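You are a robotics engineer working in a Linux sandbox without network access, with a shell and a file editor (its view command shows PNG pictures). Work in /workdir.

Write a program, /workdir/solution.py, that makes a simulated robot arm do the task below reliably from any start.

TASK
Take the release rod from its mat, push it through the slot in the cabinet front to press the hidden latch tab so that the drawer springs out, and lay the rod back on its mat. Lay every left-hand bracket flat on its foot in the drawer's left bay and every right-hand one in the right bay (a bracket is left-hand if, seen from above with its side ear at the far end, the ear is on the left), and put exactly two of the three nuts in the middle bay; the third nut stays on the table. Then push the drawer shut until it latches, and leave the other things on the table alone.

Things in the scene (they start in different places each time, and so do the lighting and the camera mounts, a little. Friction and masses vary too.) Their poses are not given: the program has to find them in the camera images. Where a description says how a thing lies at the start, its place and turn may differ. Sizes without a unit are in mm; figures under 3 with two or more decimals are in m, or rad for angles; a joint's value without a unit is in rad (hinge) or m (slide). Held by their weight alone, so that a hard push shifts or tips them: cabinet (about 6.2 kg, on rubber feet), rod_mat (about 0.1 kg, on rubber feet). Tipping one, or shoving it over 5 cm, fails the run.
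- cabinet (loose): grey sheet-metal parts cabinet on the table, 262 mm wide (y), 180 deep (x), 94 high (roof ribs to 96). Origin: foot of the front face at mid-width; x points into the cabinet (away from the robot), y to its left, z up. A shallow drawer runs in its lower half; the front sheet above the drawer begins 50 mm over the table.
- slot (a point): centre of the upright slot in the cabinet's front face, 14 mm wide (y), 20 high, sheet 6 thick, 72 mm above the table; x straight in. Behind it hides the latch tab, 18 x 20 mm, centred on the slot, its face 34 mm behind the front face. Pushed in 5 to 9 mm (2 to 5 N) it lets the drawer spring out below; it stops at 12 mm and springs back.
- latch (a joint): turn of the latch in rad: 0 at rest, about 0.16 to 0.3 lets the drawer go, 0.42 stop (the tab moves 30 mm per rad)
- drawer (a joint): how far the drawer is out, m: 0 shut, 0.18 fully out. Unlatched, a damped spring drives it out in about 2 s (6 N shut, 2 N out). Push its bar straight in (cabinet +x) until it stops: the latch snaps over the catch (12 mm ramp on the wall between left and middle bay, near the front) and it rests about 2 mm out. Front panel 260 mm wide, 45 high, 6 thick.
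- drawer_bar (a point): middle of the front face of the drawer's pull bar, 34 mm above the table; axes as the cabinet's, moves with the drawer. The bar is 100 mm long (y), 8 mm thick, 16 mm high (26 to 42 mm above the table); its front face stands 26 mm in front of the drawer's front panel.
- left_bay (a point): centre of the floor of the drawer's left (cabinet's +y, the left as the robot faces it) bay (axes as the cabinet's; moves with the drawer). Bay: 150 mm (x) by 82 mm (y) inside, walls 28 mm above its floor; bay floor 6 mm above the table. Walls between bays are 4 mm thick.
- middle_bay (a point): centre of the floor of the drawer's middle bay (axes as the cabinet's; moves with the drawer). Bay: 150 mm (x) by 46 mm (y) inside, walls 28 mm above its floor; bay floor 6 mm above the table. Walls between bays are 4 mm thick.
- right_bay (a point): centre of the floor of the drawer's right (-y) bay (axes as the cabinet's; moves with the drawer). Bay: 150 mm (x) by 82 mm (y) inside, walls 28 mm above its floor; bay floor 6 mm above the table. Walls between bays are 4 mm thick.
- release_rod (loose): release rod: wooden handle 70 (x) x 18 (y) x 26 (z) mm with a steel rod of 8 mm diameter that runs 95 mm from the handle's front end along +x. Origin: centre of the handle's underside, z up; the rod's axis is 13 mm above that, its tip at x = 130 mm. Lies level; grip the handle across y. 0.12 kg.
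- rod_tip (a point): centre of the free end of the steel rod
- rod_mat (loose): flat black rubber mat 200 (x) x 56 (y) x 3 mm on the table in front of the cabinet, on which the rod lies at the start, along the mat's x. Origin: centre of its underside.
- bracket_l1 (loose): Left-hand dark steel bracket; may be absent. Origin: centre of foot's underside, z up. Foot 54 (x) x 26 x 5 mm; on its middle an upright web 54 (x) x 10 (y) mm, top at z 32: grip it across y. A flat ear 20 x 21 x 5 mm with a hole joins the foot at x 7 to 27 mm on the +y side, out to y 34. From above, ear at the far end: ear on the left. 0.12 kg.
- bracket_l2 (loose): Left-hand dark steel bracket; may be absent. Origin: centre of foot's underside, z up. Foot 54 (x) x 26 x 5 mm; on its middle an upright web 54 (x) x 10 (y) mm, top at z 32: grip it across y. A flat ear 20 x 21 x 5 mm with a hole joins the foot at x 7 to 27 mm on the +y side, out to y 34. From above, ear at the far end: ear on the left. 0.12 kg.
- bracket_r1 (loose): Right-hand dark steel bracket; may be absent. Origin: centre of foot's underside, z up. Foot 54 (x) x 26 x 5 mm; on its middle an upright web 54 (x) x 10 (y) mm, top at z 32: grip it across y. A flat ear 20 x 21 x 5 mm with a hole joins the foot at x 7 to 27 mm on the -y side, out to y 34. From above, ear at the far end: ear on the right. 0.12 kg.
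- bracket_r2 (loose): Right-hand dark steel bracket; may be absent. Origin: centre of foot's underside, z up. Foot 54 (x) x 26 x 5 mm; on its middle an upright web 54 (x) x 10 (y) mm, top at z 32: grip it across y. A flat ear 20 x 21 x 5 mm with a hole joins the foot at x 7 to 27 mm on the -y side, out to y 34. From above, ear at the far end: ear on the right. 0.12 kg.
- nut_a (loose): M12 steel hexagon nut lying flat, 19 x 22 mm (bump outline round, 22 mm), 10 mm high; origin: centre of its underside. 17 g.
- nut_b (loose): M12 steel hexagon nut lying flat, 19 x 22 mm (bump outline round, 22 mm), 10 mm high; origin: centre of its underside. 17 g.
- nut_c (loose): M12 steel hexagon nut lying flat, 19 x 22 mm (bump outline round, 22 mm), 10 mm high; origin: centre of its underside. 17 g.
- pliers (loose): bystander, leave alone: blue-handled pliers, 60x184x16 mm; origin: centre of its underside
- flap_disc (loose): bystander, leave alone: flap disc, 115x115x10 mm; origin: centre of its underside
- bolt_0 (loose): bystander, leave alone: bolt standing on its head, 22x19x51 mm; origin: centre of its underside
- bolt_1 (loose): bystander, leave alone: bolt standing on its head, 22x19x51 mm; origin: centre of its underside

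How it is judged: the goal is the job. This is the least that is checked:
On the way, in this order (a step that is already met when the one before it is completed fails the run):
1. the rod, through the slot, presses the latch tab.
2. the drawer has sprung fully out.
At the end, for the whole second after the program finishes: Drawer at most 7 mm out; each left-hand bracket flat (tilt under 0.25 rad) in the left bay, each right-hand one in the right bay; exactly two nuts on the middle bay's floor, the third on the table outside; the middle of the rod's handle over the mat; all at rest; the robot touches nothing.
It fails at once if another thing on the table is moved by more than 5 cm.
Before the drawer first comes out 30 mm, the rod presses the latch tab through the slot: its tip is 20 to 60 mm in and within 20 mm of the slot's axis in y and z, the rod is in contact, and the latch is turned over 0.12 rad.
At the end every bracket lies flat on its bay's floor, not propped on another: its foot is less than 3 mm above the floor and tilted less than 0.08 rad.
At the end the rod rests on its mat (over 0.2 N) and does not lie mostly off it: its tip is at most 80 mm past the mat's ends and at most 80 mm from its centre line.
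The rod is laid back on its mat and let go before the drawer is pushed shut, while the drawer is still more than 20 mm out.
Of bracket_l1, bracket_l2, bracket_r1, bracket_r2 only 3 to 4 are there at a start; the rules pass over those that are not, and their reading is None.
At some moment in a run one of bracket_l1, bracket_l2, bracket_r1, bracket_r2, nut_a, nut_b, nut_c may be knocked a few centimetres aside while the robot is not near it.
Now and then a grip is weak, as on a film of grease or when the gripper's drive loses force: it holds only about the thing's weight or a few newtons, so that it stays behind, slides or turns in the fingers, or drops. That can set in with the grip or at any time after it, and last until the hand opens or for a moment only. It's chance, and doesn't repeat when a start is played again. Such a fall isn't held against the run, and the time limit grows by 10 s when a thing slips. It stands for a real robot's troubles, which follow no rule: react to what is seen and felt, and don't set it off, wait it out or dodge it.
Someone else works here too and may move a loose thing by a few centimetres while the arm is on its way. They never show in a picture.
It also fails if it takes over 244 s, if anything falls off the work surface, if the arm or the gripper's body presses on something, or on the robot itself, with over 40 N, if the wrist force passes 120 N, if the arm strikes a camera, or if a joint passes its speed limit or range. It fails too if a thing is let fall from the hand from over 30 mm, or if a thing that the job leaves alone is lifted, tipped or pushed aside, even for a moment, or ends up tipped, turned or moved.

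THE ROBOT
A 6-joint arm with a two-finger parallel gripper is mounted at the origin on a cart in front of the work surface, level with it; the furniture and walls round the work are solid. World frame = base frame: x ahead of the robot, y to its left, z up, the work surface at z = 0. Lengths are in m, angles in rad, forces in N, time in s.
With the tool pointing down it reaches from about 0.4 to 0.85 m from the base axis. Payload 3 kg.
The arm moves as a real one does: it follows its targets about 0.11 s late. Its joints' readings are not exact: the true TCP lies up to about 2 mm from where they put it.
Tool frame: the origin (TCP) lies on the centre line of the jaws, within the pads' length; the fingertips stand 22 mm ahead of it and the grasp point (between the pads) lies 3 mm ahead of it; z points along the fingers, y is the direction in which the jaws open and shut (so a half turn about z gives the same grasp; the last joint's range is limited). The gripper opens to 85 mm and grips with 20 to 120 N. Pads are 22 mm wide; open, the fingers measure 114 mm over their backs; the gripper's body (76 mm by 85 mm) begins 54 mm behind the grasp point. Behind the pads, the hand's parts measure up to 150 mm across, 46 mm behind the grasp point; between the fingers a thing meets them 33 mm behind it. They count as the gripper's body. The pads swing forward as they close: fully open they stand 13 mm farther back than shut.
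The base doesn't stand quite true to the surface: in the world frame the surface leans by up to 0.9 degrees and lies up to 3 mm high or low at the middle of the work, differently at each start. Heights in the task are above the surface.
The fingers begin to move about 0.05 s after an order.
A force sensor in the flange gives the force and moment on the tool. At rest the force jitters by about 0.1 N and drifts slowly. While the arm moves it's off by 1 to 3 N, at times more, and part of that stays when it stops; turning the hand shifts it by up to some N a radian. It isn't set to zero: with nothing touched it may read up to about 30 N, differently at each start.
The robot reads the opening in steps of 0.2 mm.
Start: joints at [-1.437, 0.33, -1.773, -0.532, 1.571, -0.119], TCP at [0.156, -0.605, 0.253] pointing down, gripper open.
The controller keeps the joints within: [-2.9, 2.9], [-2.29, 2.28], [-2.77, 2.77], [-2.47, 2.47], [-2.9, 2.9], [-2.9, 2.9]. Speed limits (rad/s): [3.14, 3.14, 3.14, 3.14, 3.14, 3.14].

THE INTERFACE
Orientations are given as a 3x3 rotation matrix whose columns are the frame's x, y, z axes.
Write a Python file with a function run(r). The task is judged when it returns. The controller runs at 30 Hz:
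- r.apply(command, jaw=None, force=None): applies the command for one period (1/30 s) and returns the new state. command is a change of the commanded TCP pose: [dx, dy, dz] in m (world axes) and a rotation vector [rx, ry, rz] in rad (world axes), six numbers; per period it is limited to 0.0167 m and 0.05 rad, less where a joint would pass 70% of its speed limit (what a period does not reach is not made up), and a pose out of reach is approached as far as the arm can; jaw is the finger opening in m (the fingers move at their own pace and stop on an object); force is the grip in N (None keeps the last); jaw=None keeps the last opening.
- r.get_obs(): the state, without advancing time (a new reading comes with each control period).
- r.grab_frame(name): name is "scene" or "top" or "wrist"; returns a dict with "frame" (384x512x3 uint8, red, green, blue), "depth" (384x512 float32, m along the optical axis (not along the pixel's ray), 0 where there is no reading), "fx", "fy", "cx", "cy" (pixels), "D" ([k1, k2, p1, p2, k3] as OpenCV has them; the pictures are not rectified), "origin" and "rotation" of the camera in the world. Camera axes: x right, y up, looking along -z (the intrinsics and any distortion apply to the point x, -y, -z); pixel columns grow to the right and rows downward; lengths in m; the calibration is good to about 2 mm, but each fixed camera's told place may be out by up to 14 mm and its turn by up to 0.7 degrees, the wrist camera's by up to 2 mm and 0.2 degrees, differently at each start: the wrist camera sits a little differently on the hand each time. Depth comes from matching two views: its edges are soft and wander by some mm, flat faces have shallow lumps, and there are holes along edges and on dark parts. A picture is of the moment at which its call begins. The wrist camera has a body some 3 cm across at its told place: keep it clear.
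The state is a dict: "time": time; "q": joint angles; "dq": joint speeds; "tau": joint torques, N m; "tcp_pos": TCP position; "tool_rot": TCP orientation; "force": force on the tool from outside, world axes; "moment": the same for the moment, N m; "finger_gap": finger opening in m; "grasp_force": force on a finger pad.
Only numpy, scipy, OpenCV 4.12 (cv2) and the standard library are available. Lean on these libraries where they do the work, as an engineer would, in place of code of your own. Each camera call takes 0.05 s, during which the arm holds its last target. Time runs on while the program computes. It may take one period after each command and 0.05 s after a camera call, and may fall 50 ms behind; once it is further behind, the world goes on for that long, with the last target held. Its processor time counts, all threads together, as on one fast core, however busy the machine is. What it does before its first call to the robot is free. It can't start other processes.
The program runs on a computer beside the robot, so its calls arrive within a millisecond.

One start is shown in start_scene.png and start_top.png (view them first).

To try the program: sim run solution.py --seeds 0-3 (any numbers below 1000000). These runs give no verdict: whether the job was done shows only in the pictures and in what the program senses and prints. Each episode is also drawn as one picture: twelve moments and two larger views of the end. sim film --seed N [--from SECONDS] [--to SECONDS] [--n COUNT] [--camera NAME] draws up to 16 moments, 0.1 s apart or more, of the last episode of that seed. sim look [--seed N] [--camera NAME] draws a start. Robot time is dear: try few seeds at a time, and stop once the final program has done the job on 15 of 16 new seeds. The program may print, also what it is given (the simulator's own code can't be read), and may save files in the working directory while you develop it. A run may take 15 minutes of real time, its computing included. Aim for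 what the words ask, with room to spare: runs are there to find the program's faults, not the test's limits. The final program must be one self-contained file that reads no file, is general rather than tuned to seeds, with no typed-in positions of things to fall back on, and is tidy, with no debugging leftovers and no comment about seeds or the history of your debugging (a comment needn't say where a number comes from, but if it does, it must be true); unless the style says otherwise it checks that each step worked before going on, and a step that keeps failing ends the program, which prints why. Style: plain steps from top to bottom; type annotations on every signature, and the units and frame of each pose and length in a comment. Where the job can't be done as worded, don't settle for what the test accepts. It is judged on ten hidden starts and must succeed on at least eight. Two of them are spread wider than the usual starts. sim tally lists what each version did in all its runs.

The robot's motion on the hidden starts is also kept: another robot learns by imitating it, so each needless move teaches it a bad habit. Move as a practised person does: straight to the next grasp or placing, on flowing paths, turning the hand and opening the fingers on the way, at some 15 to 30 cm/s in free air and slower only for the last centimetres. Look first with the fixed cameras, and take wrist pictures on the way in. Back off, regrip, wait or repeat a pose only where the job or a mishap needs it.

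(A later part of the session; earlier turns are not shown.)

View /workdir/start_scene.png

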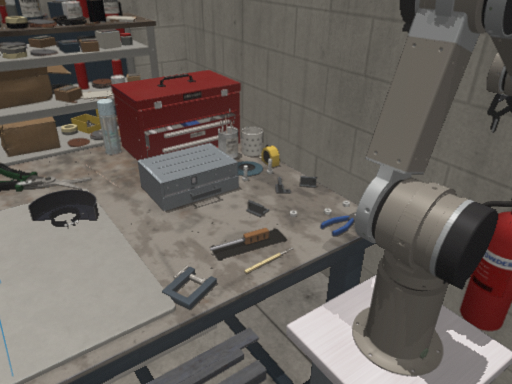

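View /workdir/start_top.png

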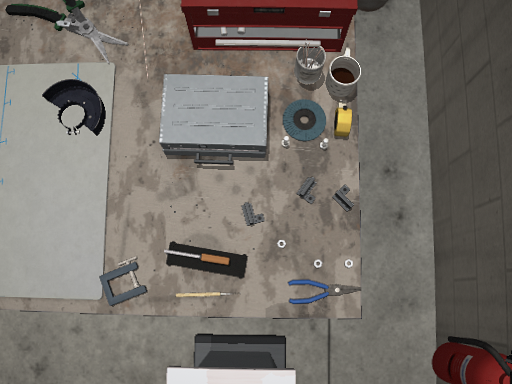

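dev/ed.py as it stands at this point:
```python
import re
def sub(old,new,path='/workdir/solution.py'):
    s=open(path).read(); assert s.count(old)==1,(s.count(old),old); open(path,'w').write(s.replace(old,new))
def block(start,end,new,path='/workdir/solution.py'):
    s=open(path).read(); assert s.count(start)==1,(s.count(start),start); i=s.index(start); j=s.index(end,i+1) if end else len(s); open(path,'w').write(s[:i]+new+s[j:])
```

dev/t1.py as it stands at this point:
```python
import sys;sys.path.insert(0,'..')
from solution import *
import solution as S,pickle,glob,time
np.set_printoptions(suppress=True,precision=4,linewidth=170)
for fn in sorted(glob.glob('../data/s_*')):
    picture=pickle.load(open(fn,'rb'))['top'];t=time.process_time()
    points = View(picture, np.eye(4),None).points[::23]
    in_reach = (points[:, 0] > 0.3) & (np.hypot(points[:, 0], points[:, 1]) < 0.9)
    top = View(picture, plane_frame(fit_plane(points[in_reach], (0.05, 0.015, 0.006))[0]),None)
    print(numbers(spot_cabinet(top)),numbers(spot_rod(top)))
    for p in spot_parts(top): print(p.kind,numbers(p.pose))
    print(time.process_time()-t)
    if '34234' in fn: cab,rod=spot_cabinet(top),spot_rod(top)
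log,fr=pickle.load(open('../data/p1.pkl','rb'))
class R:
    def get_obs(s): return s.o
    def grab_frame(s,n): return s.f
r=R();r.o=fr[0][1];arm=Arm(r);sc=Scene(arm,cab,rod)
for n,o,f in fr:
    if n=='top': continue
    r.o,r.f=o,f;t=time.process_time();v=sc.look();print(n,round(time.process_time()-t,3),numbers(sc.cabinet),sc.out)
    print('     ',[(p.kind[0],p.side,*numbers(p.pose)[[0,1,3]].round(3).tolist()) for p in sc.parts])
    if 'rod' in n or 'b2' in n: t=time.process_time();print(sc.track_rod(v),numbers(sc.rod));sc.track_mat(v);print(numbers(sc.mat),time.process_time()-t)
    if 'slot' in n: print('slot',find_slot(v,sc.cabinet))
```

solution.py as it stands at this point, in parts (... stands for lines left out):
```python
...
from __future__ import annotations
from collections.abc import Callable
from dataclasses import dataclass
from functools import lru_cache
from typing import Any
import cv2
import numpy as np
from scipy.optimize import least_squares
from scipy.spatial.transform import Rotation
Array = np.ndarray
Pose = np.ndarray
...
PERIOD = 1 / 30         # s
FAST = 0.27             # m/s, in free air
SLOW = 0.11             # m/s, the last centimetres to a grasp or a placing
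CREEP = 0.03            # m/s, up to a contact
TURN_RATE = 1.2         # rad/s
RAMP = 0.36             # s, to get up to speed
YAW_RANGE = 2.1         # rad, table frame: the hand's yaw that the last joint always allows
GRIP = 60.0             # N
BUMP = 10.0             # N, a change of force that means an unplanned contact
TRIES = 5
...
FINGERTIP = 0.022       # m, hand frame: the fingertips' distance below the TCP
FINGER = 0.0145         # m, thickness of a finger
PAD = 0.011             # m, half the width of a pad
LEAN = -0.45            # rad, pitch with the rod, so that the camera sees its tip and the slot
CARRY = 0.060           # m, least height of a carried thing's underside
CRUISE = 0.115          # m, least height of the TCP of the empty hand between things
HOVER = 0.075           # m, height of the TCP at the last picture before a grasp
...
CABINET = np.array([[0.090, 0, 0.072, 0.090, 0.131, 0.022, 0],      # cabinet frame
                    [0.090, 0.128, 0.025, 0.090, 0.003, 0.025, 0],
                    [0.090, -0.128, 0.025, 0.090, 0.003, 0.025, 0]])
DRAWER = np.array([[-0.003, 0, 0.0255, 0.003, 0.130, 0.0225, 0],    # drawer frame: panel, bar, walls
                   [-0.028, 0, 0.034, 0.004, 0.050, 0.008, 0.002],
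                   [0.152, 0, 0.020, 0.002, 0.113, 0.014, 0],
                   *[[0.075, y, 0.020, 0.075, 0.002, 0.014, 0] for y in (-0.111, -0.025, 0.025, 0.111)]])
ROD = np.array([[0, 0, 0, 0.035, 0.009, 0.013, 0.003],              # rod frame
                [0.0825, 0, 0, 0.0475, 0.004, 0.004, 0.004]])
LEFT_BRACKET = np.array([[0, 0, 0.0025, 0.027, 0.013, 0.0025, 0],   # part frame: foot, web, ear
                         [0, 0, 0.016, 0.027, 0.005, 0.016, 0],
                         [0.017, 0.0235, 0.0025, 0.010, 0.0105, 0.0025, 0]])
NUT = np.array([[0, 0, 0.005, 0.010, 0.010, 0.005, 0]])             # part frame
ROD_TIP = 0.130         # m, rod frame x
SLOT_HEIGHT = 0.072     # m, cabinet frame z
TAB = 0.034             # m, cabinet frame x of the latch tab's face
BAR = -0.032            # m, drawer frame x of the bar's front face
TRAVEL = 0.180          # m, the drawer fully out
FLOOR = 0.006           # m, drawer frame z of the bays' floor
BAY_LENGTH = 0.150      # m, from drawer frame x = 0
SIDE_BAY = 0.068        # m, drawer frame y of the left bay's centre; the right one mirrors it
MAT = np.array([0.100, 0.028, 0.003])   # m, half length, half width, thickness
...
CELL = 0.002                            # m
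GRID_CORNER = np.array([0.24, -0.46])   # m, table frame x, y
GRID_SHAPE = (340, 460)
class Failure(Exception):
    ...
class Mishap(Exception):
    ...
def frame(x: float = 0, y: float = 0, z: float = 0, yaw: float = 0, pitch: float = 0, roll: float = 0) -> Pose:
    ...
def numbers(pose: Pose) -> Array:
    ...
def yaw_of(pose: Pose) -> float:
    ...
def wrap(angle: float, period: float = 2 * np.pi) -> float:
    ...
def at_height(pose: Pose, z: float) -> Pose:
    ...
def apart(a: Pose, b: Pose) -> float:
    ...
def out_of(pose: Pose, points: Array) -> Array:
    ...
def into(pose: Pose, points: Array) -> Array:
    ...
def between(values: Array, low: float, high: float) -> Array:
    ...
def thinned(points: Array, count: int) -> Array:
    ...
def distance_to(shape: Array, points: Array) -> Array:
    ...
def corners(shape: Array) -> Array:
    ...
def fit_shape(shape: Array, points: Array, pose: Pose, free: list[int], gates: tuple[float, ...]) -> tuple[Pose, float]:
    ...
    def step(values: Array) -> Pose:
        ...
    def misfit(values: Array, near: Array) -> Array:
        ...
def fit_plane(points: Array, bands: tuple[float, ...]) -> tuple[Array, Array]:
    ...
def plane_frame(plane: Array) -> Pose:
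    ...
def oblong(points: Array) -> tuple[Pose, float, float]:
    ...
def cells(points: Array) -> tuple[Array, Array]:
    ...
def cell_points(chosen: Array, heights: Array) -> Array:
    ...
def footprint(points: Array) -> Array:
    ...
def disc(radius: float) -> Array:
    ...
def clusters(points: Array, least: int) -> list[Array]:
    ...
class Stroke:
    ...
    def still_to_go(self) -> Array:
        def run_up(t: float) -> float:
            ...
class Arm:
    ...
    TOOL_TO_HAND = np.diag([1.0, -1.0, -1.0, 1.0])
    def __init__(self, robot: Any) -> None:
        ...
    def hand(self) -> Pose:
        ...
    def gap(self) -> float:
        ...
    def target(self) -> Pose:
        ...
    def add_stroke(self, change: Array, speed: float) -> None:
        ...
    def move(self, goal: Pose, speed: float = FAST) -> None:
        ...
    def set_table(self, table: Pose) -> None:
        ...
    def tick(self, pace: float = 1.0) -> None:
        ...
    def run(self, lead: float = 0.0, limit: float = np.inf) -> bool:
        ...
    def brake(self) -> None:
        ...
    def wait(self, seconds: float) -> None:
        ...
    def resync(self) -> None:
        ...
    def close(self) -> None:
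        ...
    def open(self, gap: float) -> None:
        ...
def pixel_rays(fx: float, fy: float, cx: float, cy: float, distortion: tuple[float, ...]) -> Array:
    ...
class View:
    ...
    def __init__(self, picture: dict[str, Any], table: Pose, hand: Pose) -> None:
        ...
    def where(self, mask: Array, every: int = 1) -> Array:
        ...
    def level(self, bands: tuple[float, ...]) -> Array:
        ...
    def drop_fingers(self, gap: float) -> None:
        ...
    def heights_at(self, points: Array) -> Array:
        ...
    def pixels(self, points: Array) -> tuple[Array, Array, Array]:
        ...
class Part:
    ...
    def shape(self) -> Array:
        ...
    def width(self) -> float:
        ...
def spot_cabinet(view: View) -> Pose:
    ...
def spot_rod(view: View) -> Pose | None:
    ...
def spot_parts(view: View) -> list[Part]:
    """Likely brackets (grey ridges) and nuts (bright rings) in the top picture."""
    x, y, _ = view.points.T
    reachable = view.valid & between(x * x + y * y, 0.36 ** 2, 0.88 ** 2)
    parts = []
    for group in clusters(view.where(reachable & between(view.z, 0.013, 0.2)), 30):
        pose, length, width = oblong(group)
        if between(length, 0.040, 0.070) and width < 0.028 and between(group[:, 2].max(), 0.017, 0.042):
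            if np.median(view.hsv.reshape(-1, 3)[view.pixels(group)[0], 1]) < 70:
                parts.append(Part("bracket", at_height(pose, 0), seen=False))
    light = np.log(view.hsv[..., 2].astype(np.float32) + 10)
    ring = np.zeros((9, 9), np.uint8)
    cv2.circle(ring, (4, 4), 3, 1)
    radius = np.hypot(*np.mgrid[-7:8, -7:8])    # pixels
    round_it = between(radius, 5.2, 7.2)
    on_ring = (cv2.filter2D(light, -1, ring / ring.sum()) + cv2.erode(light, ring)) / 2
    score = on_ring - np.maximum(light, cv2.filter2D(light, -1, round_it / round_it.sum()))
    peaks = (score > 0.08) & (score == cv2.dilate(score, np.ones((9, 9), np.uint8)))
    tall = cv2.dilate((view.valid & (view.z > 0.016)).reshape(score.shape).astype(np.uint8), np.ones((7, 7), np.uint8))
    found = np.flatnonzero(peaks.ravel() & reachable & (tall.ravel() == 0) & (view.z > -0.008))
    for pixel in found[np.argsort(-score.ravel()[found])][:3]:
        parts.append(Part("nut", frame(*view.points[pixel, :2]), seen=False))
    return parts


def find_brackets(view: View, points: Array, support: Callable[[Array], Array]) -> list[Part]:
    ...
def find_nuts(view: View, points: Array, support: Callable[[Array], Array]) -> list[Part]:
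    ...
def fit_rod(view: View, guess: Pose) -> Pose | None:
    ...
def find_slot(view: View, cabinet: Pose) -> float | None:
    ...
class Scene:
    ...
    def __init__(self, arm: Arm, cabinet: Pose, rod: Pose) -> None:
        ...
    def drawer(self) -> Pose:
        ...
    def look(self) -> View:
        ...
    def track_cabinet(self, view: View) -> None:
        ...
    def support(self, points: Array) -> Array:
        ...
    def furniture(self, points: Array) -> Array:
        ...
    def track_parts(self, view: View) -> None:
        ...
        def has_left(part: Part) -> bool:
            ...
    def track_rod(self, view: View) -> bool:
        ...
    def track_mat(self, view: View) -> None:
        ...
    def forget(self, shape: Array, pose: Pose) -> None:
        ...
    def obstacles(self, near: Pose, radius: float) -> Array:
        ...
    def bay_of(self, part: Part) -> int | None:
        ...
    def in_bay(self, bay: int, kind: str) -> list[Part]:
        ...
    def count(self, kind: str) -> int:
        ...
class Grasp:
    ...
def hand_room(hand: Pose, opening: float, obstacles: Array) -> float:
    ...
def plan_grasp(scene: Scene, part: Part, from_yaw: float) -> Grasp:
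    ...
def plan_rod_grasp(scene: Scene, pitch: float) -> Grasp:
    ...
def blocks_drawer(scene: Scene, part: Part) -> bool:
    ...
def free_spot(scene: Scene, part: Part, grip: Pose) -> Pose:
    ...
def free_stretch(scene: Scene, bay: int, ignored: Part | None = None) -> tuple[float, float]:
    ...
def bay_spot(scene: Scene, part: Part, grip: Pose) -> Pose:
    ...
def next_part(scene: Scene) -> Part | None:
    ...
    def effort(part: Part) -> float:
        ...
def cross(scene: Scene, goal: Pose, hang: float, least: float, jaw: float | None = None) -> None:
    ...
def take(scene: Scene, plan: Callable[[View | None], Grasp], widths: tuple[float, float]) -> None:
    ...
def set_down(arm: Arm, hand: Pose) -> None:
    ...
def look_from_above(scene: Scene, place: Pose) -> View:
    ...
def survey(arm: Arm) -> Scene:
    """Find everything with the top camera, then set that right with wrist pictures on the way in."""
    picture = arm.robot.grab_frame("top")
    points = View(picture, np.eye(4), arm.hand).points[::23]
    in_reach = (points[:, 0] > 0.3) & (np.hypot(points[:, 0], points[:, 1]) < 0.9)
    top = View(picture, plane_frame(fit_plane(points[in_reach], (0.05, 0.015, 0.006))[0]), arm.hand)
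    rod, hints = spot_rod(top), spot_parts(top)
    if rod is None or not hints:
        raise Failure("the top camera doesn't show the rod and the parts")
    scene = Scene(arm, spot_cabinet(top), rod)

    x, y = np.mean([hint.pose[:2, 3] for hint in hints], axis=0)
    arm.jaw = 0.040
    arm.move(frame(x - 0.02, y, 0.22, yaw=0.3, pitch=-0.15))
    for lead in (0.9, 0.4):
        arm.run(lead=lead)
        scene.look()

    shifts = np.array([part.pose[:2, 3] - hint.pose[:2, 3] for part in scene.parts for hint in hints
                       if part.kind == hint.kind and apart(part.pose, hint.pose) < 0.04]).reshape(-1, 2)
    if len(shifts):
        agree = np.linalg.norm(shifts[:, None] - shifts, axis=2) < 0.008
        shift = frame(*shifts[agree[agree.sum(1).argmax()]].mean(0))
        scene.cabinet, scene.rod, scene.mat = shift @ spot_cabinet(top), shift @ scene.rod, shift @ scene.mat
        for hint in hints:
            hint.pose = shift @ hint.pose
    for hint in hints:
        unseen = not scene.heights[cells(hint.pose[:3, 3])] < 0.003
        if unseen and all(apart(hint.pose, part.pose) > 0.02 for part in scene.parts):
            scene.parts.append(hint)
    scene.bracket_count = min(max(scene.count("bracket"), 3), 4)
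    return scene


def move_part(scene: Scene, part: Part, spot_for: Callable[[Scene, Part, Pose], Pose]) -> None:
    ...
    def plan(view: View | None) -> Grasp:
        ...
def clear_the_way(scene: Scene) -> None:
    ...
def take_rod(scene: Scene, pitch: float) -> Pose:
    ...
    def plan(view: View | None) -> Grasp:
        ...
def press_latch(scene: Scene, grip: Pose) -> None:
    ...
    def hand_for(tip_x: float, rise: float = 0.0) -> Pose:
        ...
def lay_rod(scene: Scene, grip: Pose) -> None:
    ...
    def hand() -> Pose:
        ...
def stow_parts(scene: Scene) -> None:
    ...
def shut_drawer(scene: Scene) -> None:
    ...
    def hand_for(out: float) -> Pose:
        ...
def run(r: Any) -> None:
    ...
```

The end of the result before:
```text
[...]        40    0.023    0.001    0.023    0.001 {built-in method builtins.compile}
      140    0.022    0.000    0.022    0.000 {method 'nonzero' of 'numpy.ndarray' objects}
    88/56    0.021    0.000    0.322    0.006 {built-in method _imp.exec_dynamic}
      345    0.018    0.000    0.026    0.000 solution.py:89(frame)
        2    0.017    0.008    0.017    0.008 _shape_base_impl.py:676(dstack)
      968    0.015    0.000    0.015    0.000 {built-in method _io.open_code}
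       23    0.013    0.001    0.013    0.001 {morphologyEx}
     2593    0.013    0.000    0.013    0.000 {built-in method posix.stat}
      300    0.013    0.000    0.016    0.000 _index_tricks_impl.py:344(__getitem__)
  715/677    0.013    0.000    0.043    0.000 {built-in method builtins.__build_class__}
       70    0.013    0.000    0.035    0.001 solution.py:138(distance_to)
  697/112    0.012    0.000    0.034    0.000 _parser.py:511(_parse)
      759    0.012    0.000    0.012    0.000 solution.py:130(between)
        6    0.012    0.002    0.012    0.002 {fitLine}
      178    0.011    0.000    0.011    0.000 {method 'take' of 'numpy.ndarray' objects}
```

```bash
cd /workdir; cat > dev/e2.py <<'E'
from ed import *
block("    peaks = (score > 0.08)","    for pixel in found",'''    z = view.z.reshape(score.shape).clip(-0.01, 0.05)
    bump = cv2.blur(z, (5, 5)) - cv2.filter2D(z, -1, round_it / round_it.sum())
    alone = cv2.dilate(z, np.ones((13, 13), np.uint8)) < 0.018
    peaks = (score > 0.08) & (score == cv2.dilate(score, np.ones((9, 9), np.uint8))) & (bump > 0.002) & alone
    found = np.flatnonzero(peaks.ravel() & reachable)
''')
sub("x, y = np.mean([hint","x, y = np.median([hint")
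E
cat > dev/rec_tail.py <<'E'


# ---- development recorder
_run = run
def run(r):
    import pickle, time, builtins, traceback
    log, frames = [], []
    class Rec:
        def get_obs(s): return r.get_obs()
        def apply(s, c, jaw=None, force=None):
            o = r.apply(c, jaw=jaw, force=force); log.append((np.array(c), jaw, o)); return o
        def grab_frame(s, n):
            o = r.get_obs(); f = r.grab_frame(n); frames.append((n, o, f)); return f
    globals()['print'] = lambda *a: builtins.print(f"[{r.get_obs()['time']:.1f}]", *a)
    np.set_printoptions(suppress=True, precision=4, linewidth=170)
    try:
        _run(Rec())
    except Exception:
        traceback.print_exc()
    key = "%05d" % int(abs(frames[0][2]['origin'][0]) * 1e7 % 1e5)
    builtins.print('record', key)
    with open(f'data/r_{key}.pkl', 'wb') as f: pickle.dump((log, frames), f)
E
cat > dev/go.sh <<'E'
cd /workdir; cat solution.py $2 dev/rec_tail.py > dev/rec.py; sim run dev/rec.py --seeds $1
E
cd dev; python3 e2.py; python3 t1.py | head -24; bash go.sh 1
```

```text
[0.697  0.1338 0.     0.0939 0.     0.    ] [0.408  0.0343 0.0098 1.5554 0.     0.    ]
bracket [ 0.5013 -0.26    0.     -0.9447  0.      0.    ]
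bracket [ 0.5152 -0.0134  0.     -0.2901  0.      0.    ]
bracket [ 0.6169 -0.096   0.     -0.7897  0.      0.    ]
nut [ 0.427  -0.0966  0.      0.      0.      0.    ]
nut [ 0.4479 -0.1847  0.      0.      0.      0.    ]
0.210957469
[ 0.7197  0.0657  0.     -0.1098  0.      0.    ] [0.4222 0.0513 0.0107 1.5724 0.     0.    ]
bracket [ 0.4437 -0.2464  0.     -0.7679  0.      0.    ]
bracket [ 0.5408 -0.0825  0.      0.2639  0.      0.    ]
bracket [ 0.6348 -0.2763  0.      0.5406  0.      0.    ]
nut [ 0.4258 -0.1539  0.      0.      0.      0.    ]
nut [ 0.4314 -0.0722  0.      0.      0.      0.    ]
nut [ 0.5457 -0.2035  0.      0.      0.      0.    ]
0.1554738979999999
[ 0.7109  0.0746  0.     -0.0862  0.      0.    ] [0.4192 0.0335 0.0105 1.3687 0.     0.    ]
bracket [ 0.5057 -0.2874  0.      0.4856  0.      0.    ]
bracket [ 0.5987 -0.1954  0.     -0.7091  0.      0.    ]
bracket [ 0.6166 -0.1051  0.      0.3754  0.      0.    ]
bracket [ 0.6717 -0.258   0.     -1.4879  0.      0.    ]
nut [ 0.4266 -0.0835  0.      0.      0.      0.    ]
nut [ 0.4653 -0.2195  0.      0.      0.      0.    ]
nut [ 0.4104 -0.268   0.      0.      0.      0.    ]
0.1631896799999999
seed 1: ran (25.65 s, 0.27 s of it while the program computed)
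  peaks (forces smoothed over 0.04 s; joint_speed as a share of its limit): {'wrist_N': 2.8, 'joint_speed': 0.47}
  printed:
    [5.0] moving a bracket aside: there is no room for the fingers
    [7.3] moving a bracket aside: there is no room for the fingers
    [9.2] moving a bracket aside: there is no room for the fingers
    [10.7] moving a bracket aside: there is no room for the fingers
    [13.2] moving a bracket aside: there is no room for the fingers
    [14.9] moving a bracket aside: there is no room for the fingers
    [17.4] moving a bracket aside: there is no room for the fingers
    [19.4] moving a bracket aside: there is no room for the fingers
    [21.3] moving a bracket aside: there is no room for the fingers
    [23.7] moving a bracket aside: there is no room for the fingers
    [24.3] stopped: a part can't be moved out of the drawer's way
    record 64015
seed 1 drawn, picture: /workdir/pics/film_5_1.png
1 run
```

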